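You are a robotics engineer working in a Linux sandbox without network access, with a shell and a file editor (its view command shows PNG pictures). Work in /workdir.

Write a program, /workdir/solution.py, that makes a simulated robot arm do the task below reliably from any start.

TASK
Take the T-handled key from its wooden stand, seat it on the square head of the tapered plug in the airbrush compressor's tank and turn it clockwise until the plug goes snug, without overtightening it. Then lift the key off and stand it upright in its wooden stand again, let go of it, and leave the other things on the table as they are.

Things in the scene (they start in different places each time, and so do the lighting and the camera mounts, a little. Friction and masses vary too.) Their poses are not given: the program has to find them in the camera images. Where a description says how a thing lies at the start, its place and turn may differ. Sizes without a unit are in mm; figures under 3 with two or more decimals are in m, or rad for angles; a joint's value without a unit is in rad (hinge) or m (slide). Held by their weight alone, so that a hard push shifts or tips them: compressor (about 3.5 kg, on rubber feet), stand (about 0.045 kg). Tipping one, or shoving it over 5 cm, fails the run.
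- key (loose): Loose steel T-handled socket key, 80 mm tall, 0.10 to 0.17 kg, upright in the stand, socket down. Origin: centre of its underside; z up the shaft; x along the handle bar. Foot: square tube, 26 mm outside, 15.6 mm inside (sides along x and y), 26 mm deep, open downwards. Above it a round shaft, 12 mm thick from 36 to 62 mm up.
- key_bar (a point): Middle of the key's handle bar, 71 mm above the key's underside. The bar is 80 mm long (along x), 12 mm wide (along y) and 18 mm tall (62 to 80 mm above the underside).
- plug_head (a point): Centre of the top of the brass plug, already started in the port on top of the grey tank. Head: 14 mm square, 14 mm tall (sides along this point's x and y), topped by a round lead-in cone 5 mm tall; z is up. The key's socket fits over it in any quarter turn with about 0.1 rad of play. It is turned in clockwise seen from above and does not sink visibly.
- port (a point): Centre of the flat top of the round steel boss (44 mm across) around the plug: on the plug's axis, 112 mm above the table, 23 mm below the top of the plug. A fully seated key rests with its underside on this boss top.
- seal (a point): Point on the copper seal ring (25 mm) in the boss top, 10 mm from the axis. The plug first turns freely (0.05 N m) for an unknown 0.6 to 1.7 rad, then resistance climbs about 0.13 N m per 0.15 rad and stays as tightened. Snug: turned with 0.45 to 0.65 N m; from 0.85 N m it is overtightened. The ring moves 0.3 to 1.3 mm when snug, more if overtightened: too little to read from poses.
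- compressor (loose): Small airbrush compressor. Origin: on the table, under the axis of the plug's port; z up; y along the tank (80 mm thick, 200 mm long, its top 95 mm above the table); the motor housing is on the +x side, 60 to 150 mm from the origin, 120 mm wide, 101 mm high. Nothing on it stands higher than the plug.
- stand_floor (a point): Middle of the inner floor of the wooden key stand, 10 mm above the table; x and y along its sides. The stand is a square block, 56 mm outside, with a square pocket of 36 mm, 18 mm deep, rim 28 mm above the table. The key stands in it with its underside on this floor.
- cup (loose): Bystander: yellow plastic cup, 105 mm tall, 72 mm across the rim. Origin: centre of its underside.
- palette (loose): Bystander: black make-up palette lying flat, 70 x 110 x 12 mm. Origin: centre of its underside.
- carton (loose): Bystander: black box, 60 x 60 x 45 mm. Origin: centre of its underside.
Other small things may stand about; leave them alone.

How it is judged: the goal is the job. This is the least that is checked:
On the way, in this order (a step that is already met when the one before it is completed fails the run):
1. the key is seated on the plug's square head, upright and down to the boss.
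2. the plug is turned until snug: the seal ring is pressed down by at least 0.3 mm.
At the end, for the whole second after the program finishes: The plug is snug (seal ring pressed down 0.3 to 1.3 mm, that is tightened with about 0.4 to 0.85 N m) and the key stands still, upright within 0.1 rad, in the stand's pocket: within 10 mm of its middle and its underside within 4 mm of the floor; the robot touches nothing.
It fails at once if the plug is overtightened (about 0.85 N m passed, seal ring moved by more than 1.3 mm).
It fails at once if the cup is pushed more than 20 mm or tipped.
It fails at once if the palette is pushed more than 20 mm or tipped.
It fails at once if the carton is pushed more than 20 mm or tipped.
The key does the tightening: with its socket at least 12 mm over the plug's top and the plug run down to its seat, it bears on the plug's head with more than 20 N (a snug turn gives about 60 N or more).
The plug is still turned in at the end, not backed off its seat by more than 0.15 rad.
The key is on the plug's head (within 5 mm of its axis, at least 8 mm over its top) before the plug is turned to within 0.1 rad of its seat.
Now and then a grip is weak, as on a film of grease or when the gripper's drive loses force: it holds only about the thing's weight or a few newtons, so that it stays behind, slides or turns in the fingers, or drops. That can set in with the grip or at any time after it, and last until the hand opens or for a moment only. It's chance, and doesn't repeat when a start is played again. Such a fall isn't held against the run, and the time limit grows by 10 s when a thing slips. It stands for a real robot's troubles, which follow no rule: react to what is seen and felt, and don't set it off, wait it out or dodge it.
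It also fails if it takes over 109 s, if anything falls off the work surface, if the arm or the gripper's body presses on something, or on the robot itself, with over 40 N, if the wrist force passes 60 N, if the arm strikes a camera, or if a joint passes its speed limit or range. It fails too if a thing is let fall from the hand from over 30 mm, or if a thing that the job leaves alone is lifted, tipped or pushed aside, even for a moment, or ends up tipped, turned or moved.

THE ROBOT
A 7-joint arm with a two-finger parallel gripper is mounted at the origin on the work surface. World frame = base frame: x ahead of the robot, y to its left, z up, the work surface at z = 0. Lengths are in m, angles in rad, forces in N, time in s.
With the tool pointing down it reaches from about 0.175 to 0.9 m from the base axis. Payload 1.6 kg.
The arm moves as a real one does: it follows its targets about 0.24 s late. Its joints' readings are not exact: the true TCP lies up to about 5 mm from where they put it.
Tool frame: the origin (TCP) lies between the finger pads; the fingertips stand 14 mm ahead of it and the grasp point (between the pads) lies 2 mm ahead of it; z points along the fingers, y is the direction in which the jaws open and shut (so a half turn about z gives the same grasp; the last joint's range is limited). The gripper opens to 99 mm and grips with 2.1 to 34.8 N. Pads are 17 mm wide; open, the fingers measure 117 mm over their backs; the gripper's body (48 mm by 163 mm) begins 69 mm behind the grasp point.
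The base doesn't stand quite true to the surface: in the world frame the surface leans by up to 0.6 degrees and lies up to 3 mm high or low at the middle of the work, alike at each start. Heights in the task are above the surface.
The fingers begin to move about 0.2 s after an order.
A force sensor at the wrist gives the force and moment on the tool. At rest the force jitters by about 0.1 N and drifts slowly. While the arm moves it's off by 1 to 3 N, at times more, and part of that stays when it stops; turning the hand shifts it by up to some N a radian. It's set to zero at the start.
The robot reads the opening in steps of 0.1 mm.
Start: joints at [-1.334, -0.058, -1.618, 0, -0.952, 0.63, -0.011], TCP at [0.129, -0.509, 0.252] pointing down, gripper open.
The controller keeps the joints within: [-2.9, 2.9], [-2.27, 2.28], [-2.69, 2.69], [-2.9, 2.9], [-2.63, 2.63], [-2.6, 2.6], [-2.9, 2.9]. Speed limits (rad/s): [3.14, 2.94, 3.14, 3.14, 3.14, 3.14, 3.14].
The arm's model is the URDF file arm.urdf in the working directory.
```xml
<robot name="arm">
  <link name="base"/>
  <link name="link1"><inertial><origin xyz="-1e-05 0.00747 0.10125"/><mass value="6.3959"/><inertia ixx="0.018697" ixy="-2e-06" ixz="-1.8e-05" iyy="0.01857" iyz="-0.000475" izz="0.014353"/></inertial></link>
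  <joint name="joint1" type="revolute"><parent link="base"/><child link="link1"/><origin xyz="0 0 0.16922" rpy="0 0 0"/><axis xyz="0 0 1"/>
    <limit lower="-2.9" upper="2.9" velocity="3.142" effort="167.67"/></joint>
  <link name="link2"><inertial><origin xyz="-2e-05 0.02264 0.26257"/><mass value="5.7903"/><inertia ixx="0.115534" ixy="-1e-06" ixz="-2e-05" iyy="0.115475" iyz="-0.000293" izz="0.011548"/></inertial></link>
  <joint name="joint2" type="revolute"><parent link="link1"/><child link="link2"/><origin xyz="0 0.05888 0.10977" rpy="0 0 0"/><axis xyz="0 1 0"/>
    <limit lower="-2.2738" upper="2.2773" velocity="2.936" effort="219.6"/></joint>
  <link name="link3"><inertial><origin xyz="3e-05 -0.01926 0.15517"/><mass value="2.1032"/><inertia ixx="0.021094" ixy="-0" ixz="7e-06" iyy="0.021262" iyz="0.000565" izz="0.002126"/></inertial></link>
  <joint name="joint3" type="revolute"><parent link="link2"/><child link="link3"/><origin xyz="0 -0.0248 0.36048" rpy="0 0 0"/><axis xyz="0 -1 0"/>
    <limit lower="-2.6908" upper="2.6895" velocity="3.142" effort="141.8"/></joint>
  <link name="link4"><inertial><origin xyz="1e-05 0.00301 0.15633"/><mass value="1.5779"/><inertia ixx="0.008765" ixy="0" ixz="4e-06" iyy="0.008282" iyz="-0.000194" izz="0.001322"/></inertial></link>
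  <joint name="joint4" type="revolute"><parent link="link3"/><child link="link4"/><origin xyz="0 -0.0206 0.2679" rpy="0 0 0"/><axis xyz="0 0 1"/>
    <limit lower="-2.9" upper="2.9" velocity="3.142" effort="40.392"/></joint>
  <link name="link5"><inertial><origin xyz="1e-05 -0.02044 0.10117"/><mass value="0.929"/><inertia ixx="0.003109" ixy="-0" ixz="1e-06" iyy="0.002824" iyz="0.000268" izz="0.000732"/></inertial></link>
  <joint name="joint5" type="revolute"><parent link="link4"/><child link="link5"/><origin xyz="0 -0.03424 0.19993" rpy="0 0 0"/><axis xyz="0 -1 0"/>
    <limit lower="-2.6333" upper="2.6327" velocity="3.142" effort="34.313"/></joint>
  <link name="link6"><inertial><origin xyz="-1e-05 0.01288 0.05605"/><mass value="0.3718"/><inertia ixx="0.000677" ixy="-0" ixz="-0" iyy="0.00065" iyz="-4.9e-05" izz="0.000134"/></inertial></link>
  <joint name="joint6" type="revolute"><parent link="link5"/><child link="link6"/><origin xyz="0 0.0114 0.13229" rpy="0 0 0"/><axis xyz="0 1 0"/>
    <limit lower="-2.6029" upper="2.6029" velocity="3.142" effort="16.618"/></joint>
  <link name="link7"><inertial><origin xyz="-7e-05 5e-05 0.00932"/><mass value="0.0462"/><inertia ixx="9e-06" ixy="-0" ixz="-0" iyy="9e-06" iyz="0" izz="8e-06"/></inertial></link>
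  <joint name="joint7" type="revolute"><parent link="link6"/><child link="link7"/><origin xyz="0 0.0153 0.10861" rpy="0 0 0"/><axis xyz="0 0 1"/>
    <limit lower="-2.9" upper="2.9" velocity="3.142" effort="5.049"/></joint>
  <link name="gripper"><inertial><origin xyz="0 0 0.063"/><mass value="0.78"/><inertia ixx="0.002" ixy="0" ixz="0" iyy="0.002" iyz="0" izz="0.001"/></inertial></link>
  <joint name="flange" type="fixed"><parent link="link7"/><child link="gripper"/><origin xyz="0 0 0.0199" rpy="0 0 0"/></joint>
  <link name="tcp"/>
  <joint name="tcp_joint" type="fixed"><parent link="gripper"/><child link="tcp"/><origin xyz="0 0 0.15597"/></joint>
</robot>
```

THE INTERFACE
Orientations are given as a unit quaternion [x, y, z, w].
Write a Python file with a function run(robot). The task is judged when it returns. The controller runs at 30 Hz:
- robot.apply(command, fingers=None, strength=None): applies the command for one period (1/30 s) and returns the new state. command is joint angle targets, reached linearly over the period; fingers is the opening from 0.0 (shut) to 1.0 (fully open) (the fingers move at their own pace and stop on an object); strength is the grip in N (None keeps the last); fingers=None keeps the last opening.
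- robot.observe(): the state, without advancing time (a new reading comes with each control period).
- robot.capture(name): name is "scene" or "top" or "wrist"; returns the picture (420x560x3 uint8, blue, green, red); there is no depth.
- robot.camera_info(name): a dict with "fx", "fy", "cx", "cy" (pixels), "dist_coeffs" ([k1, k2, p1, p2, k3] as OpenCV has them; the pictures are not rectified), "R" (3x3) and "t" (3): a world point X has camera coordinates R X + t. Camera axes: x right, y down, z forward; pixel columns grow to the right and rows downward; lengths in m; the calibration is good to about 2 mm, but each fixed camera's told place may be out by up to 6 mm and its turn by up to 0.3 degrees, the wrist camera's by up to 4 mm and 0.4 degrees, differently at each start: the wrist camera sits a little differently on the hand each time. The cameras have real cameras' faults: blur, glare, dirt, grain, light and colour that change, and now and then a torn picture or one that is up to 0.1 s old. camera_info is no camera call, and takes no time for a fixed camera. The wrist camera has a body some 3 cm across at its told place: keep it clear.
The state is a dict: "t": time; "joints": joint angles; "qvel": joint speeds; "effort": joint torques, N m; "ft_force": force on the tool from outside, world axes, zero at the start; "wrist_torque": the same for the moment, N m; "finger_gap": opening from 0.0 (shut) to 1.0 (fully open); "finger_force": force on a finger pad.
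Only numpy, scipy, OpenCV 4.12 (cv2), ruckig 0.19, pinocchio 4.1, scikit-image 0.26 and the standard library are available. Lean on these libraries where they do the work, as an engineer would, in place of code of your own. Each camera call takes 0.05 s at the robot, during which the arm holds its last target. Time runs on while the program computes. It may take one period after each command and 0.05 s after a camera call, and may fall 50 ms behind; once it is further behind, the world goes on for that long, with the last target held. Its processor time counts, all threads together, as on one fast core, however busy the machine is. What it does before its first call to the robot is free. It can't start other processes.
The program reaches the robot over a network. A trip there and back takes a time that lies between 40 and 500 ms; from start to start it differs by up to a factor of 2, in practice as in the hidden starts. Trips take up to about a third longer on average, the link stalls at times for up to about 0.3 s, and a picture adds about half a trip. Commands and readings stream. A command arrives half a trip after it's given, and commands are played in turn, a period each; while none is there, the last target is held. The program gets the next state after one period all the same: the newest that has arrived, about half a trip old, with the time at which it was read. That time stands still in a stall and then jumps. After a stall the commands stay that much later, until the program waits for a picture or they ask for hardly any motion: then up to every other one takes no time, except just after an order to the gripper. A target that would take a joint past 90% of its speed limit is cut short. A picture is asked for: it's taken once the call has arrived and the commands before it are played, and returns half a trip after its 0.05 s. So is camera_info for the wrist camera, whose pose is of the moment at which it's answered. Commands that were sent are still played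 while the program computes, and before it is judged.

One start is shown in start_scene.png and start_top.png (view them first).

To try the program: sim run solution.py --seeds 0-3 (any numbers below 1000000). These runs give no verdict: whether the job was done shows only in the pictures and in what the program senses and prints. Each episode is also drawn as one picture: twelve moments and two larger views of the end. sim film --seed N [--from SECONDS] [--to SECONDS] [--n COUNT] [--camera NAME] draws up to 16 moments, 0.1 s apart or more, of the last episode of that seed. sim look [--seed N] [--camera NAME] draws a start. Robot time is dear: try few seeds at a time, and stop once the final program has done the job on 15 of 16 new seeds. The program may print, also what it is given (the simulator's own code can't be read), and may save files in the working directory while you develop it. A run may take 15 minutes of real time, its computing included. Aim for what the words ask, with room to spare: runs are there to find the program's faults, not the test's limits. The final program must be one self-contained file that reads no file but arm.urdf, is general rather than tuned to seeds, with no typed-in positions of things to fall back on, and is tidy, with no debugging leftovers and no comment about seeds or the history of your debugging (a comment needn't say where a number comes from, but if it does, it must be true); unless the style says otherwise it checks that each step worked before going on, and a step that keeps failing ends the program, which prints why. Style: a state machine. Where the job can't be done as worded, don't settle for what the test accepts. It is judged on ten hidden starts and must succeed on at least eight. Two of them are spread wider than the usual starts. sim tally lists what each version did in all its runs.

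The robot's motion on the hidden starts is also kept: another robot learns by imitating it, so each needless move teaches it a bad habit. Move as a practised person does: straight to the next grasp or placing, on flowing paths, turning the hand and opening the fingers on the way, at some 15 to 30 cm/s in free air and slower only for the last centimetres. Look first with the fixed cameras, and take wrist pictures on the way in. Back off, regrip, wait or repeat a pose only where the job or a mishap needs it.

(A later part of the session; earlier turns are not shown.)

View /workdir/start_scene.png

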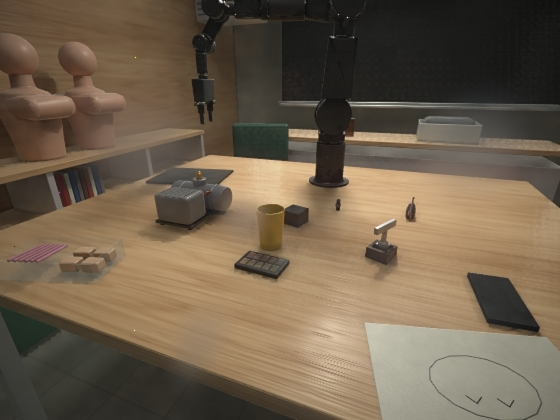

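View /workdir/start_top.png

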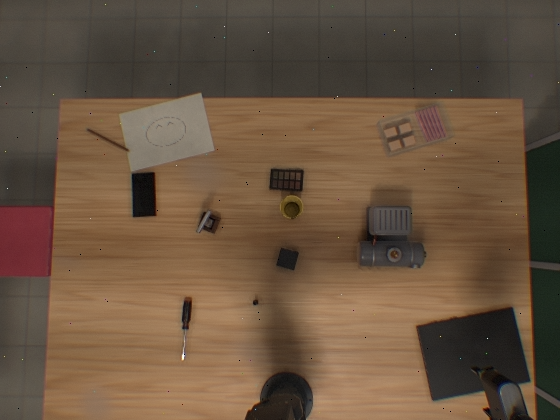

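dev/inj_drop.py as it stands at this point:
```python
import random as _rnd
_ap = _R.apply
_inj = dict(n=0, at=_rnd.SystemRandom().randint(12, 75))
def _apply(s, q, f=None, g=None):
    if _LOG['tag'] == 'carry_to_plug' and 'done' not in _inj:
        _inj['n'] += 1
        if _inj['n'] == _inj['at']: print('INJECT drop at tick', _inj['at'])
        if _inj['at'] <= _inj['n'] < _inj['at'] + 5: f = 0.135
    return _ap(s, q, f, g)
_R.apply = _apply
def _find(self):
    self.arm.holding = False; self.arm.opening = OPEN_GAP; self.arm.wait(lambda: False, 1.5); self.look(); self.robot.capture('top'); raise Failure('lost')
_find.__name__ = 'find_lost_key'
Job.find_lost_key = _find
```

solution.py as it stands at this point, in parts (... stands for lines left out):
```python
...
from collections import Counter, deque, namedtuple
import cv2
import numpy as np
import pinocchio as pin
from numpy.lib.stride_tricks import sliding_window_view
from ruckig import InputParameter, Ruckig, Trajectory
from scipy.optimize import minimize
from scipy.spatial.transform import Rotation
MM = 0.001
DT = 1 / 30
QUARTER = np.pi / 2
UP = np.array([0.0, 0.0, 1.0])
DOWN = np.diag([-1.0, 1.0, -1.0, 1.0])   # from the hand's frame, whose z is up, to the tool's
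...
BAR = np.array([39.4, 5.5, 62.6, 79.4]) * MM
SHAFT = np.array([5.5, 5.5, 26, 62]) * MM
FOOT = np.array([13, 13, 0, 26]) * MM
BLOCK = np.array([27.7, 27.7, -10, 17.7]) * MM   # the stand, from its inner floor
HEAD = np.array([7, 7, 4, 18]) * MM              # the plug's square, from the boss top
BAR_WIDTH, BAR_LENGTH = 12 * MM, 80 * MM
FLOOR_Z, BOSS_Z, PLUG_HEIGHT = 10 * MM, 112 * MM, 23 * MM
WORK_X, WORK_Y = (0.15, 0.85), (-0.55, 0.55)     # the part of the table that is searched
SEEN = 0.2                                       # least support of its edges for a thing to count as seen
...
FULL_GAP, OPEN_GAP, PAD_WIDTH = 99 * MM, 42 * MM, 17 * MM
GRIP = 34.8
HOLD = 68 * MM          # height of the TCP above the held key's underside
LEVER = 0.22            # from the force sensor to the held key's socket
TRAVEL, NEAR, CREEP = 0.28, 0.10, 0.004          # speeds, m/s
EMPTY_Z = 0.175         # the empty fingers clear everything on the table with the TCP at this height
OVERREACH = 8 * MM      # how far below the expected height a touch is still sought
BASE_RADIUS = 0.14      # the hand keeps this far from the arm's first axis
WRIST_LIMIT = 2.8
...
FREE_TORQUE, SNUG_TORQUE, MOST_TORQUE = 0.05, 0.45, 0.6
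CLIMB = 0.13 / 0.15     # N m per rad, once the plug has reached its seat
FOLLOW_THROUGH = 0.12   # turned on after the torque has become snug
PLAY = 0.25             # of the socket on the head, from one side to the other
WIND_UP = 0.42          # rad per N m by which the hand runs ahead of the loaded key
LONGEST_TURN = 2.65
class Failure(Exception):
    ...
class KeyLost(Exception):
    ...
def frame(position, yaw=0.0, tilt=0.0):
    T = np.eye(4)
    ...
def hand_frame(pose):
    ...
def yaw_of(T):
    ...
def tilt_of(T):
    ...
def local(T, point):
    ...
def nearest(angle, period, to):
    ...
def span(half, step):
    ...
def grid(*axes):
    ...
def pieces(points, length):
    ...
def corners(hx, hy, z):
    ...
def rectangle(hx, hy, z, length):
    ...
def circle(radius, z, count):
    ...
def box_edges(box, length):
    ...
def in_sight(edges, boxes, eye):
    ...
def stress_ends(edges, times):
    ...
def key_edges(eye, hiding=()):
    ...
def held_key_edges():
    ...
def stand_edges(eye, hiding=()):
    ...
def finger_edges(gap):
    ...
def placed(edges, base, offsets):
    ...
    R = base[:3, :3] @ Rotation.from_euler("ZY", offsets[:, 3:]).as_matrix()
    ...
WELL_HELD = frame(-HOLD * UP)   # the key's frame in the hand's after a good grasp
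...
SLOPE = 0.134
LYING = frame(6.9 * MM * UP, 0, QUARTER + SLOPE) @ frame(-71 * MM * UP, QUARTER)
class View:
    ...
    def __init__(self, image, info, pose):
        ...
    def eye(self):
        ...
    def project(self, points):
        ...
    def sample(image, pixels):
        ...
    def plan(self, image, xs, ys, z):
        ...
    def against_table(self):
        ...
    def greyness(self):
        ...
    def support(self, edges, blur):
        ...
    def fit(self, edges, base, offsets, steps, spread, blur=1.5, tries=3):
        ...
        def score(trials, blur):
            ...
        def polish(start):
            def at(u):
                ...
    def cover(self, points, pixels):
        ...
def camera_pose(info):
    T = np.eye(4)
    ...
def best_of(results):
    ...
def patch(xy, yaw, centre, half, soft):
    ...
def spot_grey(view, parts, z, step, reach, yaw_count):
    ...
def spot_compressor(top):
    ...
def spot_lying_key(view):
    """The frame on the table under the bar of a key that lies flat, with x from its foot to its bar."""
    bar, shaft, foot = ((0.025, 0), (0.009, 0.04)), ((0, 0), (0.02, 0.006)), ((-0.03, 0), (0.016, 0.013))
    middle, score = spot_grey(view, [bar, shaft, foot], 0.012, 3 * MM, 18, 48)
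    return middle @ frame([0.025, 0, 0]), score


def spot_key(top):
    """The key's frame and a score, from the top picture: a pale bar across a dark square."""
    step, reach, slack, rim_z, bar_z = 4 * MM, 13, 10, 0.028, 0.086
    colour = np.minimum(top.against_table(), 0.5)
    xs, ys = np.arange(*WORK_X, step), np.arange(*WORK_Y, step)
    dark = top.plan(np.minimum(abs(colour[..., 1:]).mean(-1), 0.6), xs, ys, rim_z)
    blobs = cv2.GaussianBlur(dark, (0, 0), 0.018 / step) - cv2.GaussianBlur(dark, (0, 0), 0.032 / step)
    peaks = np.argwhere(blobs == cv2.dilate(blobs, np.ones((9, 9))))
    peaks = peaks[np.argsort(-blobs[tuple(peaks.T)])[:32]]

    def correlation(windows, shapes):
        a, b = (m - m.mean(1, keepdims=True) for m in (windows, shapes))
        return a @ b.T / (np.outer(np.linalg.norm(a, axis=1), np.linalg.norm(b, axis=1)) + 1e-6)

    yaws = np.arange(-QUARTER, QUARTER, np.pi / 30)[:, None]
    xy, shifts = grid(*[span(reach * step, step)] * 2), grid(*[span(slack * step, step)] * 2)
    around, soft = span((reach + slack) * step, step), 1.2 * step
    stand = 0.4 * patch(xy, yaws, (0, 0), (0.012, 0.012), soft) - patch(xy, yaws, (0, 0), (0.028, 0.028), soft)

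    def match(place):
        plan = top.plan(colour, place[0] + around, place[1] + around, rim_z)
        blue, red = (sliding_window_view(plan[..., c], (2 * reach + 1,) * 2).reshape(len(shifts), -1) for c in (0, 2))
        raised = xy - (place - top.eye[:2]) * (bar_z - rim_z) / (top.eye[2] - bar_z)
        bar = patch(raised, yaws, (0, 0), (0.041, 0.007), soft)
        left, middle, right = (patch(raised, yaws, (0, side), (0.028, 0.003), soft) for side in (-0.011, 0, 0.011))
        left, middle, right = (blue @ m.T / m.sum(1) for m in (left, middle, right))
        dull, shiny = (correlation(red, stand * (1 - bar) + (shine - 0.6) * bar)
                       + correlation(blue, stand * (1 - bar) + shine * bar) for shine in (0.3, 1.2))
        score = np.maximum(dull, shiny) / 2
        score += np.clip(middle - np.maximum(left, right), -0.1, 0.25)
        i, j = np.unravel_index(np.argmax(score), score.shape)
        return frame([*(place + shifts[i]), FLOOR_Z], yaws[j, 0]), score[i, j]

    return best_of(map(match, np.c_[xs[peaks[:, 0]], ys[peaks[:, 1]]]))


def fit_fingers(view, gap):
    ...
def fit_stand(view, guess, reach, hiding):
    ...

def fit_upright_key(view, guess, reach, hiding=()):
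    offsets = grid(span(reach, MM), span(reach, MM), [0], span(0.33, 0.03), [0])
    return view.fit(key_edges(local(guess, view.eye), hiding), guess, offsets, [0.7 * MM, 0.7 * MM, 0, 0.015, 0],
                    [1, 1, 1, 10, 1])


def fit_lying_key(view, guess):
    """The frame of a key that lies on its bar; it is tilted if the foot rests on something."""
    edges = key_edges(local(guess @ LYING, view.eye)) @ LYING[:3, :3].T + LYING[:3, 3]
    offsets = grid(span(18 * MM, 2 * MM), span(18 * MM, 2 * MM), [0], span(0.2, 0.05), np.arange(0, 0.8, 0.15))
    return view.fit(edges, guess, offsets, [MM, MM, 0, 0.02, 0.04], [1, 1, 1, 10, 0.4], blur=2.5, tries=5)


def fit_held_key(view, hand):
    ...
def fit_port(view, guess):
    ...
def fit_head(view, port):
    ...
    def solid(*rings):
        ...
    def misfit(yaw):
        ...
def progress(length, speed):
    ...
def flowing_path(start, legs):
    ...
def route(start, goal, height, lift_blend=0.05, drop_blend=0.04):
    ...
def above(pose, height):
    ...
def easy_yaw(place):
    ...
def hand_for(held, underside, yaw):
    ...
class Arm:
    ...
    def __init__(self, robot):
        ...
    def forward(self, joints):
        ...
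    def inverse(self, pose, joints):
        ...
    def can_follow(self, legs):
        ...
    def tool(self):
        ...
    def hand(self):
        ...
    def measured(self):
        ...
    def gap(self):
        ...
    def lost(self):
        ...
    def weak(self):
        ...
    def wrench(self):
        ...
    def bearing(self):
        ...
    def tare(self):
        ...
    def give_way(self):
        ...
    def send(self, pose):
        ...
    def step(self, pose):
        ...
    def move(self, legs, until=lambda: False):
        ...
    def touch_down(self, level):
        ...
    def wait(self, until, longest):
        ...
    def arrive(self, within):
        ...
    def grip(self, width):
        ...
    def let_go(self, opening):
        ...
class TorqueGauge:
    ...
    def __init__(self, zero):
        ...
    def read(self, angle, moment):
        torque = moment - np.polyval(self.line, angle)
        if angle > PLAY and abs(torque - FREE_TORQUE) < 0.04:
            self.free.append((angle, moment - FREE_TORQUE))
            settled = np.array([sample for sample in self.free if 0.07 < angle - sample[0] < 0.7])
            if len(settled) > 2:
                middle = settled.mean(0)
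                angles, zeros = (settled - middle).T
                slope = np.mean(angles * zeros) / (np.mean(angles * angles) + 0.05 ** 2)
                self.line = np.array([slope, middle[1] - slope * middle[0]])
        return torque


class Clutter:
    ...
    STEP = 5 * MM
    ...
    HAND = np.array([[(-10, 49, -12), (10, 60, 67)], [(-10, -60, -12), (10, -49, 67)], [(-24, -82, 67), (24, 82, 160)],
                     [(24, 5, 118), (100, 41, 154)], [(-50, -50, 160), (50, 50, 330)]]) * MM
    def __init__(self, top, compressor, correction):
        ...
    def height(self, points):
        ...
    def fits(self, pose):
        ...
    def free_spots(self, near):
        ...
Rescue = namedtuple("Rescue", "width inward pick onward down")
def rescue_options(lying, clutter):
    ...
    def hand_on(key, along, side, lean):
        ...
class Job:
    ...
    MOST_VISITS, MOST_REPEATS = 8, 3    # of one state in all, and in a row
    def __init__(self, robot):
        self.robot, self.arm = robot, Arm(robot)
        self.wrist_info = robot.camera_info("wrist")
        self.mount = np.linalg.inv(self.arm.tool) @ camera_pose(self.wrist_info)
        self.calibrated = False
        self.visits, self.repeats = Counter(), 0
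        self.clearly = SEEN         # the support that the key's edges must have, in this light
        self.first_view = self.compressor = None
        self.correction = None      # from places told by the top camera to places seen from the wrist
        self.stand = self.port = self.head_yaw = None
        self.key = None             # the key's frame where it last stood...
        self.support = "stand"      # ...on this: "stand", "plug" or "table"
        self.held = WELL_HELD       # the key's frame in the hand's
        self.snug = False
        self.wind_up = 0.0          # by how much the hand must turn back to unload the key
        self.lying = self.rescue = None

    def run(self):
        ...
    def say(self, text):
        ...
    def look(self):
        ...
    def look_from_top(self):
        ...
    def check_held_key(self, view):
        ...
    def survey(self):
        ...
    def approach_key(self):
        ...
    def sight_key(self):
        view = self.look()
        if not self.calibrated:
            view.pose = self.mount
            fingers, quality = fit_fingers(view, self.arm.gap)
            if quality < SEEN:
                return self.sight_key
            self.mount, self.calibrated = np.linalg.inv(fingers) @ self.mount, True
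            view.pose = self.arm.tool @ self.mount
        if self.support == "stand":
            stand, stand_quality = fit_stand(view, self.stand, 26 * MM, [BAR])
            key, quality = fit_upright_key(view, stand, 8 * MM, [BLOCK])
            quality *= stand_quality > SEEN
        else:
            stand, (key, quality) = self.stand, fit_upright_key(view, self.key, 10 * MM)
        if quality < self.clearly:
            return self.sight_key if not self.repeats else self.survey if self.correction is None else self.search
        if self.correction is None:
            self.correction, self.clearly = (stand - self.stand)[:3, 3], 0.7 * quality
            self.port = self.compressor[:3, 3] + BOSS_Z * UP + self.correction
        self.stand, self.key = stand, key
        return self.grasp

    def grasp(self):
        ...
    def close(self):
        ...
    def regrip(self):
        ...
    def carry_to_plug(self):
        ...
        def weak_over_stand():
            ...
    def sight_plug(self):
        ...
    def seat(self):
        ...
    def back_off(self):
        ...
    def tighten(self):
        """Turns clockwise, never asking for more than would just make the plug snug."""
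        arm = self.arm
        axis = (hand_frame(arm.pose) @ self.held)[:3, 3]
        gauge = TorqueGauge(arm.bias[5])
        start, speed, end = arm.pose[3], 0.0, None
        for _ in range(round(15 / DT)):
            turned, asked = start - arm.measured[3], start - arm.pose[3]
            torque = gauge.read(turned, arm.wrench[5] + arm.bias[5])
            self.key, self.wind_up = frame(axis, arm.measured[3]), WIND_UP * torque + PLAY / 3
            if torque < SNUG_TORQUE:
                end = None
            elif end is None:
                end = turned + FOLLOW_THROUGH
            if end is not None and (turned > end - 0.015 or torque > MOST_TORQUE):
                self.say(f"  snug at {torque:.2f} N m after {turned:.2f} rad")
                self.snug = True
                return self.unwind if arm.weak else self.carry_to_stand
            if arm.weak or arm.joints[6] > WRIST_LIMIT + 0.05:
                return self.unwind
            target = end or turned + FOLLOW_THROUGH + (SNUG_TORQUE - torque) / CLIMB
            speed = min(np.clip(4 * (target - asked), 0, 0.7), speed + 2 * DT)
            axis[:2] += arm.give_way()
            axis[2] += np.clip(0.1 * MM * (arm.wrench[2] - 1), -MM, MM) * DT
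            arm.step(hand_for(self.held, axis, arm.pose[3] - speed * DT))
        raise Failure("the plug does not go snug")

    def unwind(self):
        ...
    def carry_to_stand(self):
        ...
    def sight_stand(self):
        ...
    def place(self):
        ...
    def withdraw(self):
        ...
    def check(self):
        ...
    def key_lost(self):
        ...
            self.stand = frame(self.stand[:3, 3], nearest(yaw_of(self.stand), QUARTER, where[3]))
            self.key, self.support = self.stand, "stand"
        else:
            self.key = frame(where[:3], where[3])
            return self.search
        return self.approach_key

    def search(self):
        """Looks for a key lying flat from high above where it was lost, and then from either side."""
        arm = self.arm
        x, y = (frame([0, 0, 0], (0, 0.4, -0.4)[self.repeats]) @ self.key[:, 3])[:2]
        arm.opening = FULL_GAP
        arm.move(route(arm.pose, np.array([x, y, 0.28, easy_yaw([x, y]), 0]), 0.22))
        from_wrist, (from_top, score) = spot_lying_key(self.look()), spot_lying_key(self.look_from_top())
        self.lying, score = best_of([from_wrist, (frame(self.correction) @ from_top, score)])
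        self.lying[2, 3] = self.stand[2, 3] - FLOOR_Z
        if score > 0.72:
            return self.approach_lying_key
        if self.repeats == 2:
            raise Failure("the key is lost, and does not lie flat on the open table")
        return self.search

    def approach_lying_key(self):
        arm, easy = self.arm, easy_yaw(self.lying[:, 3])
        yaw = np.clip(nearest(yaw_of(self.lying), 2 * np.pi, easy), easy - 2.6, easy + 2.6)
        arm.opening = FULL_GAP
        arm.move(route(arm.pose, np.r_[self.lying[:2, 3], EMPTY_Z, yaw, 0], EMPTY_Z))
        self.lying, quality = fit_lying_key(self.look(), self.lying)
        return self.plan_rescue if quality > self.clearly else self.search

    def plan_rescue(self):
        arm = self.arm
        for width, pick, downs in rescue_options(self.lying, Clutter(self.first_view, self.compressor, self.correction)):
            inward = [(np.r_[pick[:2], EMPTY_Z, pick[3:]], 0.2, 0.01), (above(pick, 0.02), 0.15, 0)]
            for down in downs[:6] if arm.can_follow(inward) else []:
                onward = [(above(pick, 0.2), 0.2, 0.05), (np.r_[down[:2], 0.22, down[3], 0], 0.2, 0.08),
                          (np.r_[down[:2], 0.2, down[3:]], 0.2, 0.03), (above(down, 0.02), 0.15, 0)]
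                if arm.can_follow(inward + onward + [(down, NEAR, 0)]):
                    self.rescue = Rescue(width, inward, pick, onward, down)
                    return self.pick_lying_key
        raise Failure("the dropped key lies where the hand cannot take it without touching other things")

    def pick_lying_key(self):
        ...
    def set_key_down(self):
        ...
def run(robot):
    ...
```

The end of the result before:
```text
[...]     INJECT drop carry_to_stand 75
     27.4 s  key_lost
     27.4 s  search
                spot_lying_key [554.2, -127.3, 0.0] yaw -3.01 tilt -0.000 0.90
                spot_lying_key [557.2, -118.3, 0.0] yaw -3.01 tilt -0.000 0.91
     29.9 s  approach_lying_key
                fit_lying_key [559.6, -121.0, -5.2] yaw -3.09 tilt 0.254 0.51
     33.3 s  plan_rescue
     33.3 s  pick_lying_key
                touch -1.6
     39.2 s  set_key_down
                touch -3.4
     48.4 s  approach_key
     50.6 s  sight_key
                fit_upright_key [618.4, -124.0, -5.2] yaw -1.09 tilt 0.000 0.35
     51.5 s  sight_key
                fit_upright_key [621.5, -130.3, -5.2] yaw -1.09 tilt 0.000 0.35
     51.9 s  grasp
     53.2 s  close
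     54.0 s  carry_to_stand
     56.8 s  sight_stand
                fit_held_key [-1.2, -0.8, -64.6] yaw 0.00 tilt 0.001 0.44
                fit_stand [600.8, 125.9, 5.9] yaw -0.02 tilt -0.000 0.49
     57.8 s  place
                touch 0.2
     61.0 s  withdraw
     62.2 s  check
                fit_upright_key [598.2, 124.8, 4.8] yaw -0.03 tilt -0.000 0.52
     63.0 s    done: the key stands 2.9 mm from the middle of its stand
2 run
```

```bash
cd /workdir; python3 - <<'E'
import pickle,cv2,numpy as np
T=[]
P=[p for p in pickle.load(open('/workdir/data/i_s37.pkl','rb'))['pics'] if p['name']=='search']; T+=[P[0]['im'],P[1]['im'],P[2]['im']]
P=pickle.load(open('/workdir/data/i_s38.pkl','rb'))['pics']; T+=[p['im'] for p in P if p['name']=='approach_lying_key']+[p['im'] for p in P if p['name']=='sight_key'][-2:]
cv2.imwrite('/workdir/data/m0.png',np.vstack([np.hstack(T[i:i+3]) for i in range(0,len(T),3)]))
E
python3 dev/plot.py data/g_s35.pkl 9 25; cp data/m.png data/m1.png; sim film --seed 38 --from 33 --to 52 --n 16 --camera scene
```

View /workdir/data/m0.png

View /workdir/data/m1.png

```text
picture: /workdir/pics/part_2_38.png
```

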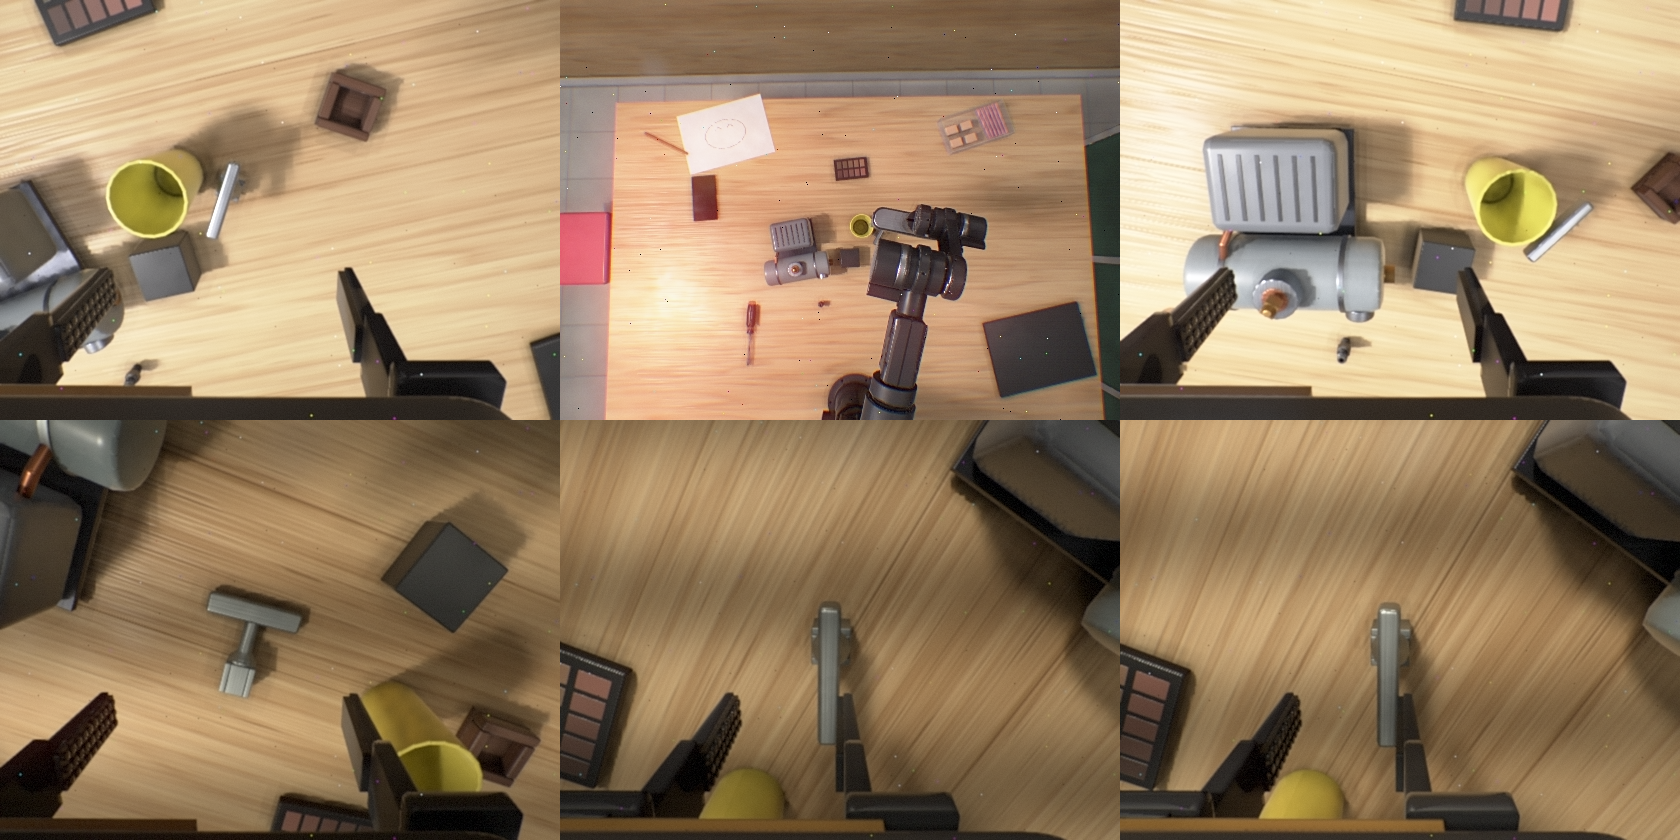

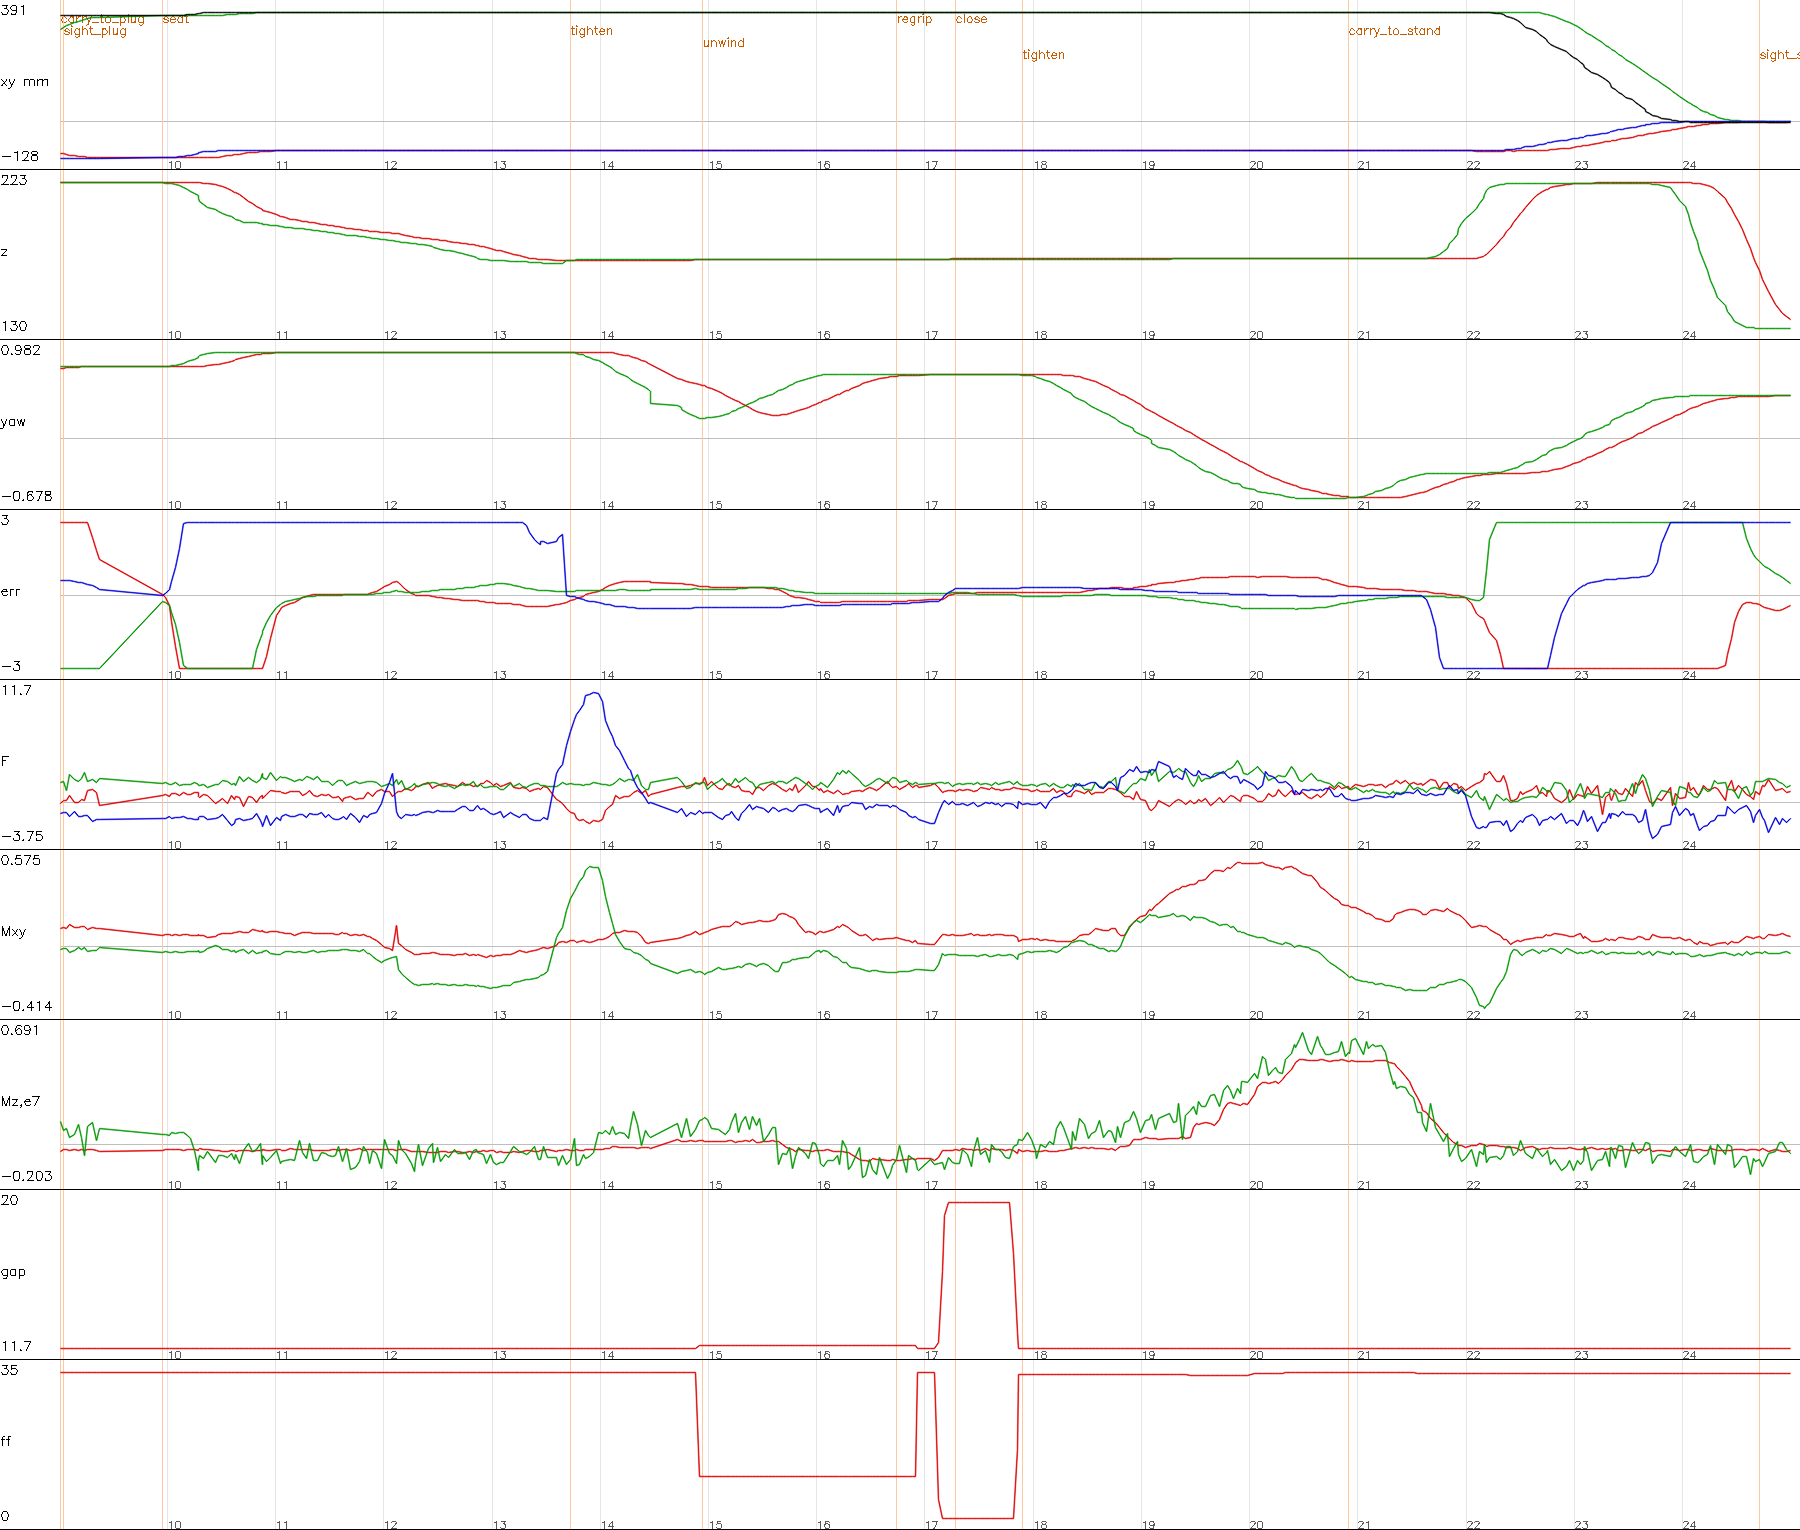

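```bash
cd /workdir; python3 - <<'E'
s=open('solution.py').read()
def rep(a,b):
    global s
    assert s.count(a)>=1,a
    s=s.replace(a,b)
rep('''def spot_key(top):''','''def spot_standing_key(view):
    return spot_grey(view, [((0, 0), (0.04, 0.007))], 0.07, 3 * MM, 17, 48)


def spot_key(top):''')
rep('''    offsets = grid(span(reach, MM), span(reach, MM), [0], span(0.33, 0.03), [0])
''','''    offsets = grid(span(reach, reach / 10), span(reach, reach / 10), [0], span(0.33, 0.03), [0])
''')
rep("fit_upright_key(view, self.key, 10 * MM)","fit_upright_key(view, self.key, 18 * MM)")
rep('''def fit_lying_key(view, guess):
    """The frame of a key that lies on its bar; it is tilted if the foot rests on something."""
''','''def fit_lying_key(view, guess, propped):
    """The frame of a key that lies on its bar; it is tilted if the foot is propped on something."""
''')
rep('''span(0.2, 0.05), np.arange(0, 0.8, 0.15))
    return view.fit(edges, guess, offsets, [MM, MM, 0, 0.02, 0.04], [1, 1, 1, 10, 0.4], blur=2.5, tries=5)''','''span(0.2, 0.05),
                   np.arange(0, 0.8, 0.15) if propped else [0])
    return view.fit(edges, guess, offsets, [MM, MM, 0, 0.02, 0.04 * propped], [1, 1, 1, 10, 0.6], blur=2.5, tries=5)''')
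rep("if angle > PLAY and abs","if angle > PLAY + 0.05 and abs")
rep("        start, speed, end = arm.pose[3], 0.0, None\n","        start, speed, end, broken_off = arm.pose[3], 0.0, None, False\n")
rep('''            if arm.weak or arm.joints[6] > WRIST_LIMIT + 0.05:
                return self.unwind
            target = end or turned + FOLLOW_THROUGH + (SNUG_TORQUE - torque) / CLIMB
''','''            broken_off |= arm.weak or arm.joints[6] > WRIST_LIMIT + 0.05
            if broken_off and turned > asked - 0.02:
                return self.unwind
            target = asked if broken_off else end or turned + FOLLOW_THROUGH + (SNUG_TORQUE - torque) / CLIMB
''')
a=s.index("    def search(self)"); b=s.index("    def approach_lying_key")
s=s[:a]+'''    def search(self):
        """Looks for the key on the table from high above where it was lost, and then from either side."""
        arm = self.arm
        self.clutter = self.clutter or Clutter(self.first_view, self.compressor, self.correction)
        x, y = (frame([0, 0, 0], (0, 0.4, -0.4)[self.repeats]) @ self.key[:, 3])[:2]
        arm.opening = FULL_GAP
        arm.move(route(arm.pose, np.array([x, y, 0.28, easy_yaw([x, y]), 0]), 0.22))
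        wrist, top = self.look(), self.look_from_top()
        top.pose = frame(self.correction) @ top.pose
        on_table = frame(self.clutter.table_z * UP)
        lying, score = best_of([spot_lying_key(wrist), spot_lying_key(top)])
        if score > 0.72:
            self.lying = on_table @ lying
            return self.approach_lying_key
        standing, score = spot_standing_key(wrist)
        if score > 0.75:
            self.key, self.support = on_table @ standing, "table"
            if np.linalg.norm((standing - self.stand)[:2, 3]) < 0.03:
                self.key = self.stand = frame(FLOOR_Z * UP) @ self.key
                self.support = "stand"
            return self.approach_key
        if self.repeats == 2:
            raise Failure("the key is lost, and is not to be seen on the open table")
        return self.search

'''+s[b:]
rep('''        self.lying, quality = fit_lying_key(self.look(), self.lying)
''','''        propped = self.clutter.height((self.lying @ [-0.057, 0, 0, 1])[None])[0] > 0
        self.lying, quality = fit_lying_key(self.look(), self.lying, propped)
''')
rep("rescue_options(self.lying, Clutter(self.first_view, self.compressor, self.correction))","rescue_options(self.lying, self.clutter)")
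rep("self.lying = self.rescue = None","self.clutter = self.lying = self.rescue = None")
open('solution.py','w').write(s)
E
cat > dev/t7.py <<'E'
import sys; sys.path.insert(0,'.')
from solution import *
import pickle,glob
np.set_printoptions(precision=3,suppress=True)
for f in sorted(glob.glob('data/[cfi]_s*')):
    D=pickle.load(open(f,'rb'))
    for p in [p for p in D['pics'] if p['name'] in('search','find_lost_key') and p['cam']=='wrist'][:3]:
        v=View(p['im'],D['wrist_info'],p['T']@p['vars']['mount']); k,s=spot_standing_key(v); print(f,k[:2,3],'%.2f  lying %.2f'%(s,spot_lying_key(v)[1]))
E
python3 dev/t7.py
cat > dev/gauge.py <<'E'
import sys; sys.path.insert(0,'.')
from solution import *
import pickle
E=[]
for f in sys.argv[1:]:
    L=pickle.load(open(f,'rb'))['log']; idx=[i for i,l in enumerate(L) if l['tag']=='tighten']
    if not idx: continue
    while np.any(np.diff(idx)>1): idx=idx[np.argmax(np.diff(idx)>1)+1:]
    m=np.array([l['wrist_torque'][2] for l in L]); z=np.array([l['tcp'][2,3] for l in L]); a=-np.unwrap([yaw_of(l['tcp']@DOWN) for l in L])
    i=idx[0]
    if L[i-1]['tag']=='seat':
        while z[i]<z[idx[0]]+0.032: i-=1
    else: i-=12
    g=TorqueGauge(m[i-8:i].mean()); T=[g.read(a[k]-a[idx[0]],m[k-2:k+1].mean()) for k in idx]
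    n=idx[-1]
    while n<len(L)-5 and z[n]<z[idx[-1]]+0.026: n+=1
    true=m[idx[-1]-2:idx[-1]+1].mean()-m[n:n+4].mean(); k0=idx[np.argmax(np.array(T)>T[-1]-0.025)]
    E.append(T[-1]); print(f,'gauge %.3f by later zero %.3f slope %.3f on last step %.3f'%(T[-1],true,g.line[0],a[idx[-1]]-a[k0]))
print(np.mean(E),np.std(E))
E
python3 dev/gauge.py data/[befghi]_s*
```

```text
data/c_s21.pkl [ 0.402 -0.25 ] 0.64  lying 0.53
data/c_s22.pkl [0.303 0.344] 0.72  lying 0.67
data/c_s23.pkl [ 0.252 -0.244] 0.72  lying 0.84
data/c_s24.pkl [0.258 0.404] 0.48  lying 0.54
data/c_s25.pkl [ 0.414 -0.391] 0.58  lying 0.86
data/c_s26.pkl [ 0.411 -0.262] 0.66  lying 0.51
data/c_s27.pkl [0.507 0.296] 0.63  lying 0.90
data/c_s28.pkl [0.558 0.311] 0.70  lying 0.60
data/c_s29.pkl [0.438 0.2  ] 0.78  lying 0.61
data/c_s30.pkl [ 0.576 -0.181] 0.71  lying 0.57
data/f_s31.pkl [ 0.846 -0.046] 0.82  lying 0.75
data/f_s32.pkl [ 0.195 -0.475] 0.61  lying 0.83
data/f_s32.pkl [ 0.435 -0.28 ] 0.61  lying 0.94
data/f_s33.pkl [0.279 0.536] 0.59  lying 0.67
data/f_s33.pkl [0.846 0.398] 0.69  lying 0.54
data/f_s33.pkl [ 0.285 -0.208] 0.55  lying 0.60
data/i_s37.pkl [0.57  0.086] 0.69  lying 0.61
data/i_s37.pkl [ 0.258 -0.121] 0.70  lying 0.54
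data/i_s37.pkl [0.531 0.053] 0.58  lying 0.53
data/i_s38.pkl [ 0.549 -0.154] 0.64  lying 0.90
data/b_s10.pkl gauge 0.522 by later zero 0.532 slope 0.038 on last step 0.097
data/b_s11.pkl gauge 0.527 by later zero 0.522 slope -0.002 on last step 0.085
data/b_s14.pkl gauge 0.515 by later zero 0.511 slope -0.017 on last step 0.094
data/b_s15.pkl gauge 0.482 by later zero 0.519 slope 0.019 on last step 0.106
data/b_s16.pkl gauge 0.606 by later zero 0.516 slope 0.000 on last step 0.107
data/b_s17.pkl gauge 0.551 by later zero 0.523 slope -0.058 on last step 0.095
data/b_s18.pkl gauge 0.643 by later zero 0.549 slope 0.000 on last step 0.081
data/b_s19.pkl gauge 0.512 by later zero 0.524 slope 0.008 on last step 0.100
data/b_s20.pkl gauge 0.538 by later zero 0.521 slope -0.044 on last step 0.080
data/b_s9.pkl gauge 0.513 by later zero 0.513 slope -0.033 on last step 0.091
data/e_s17.pkl gauge 0.516 by later zero 0.530 slope -0.027 on last step 0.087
data/e_s18.pkl gauge 0.490 by later zero 0.545 slope 0.094 on last step 0.093
data/f_s31.pkl gauge 0.530 by later zero 0.523 slope -0.027 on last step 0.084
data/g_s34.pkl gauge 0.529 by later zero 0.535 slope -0.019 on last step 0.076
data/g_s35.pkl gauge 0.515 by later zero 0.543 slope 0.015 on last step 0.109
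data/h_s36.pkl gauge 0.515 by later zero 0.516 slope -0.018 on last step 0.094
data/i_s37.pkl gauge 0.547 by later zero 0.528 slope -0.033 on last step 0.053
data/i_s38.pkl gauge 0.538 by later zero 0.530 slope -0.033 on last step 0.082
0.5328395621279662 0.03713169234915242
```

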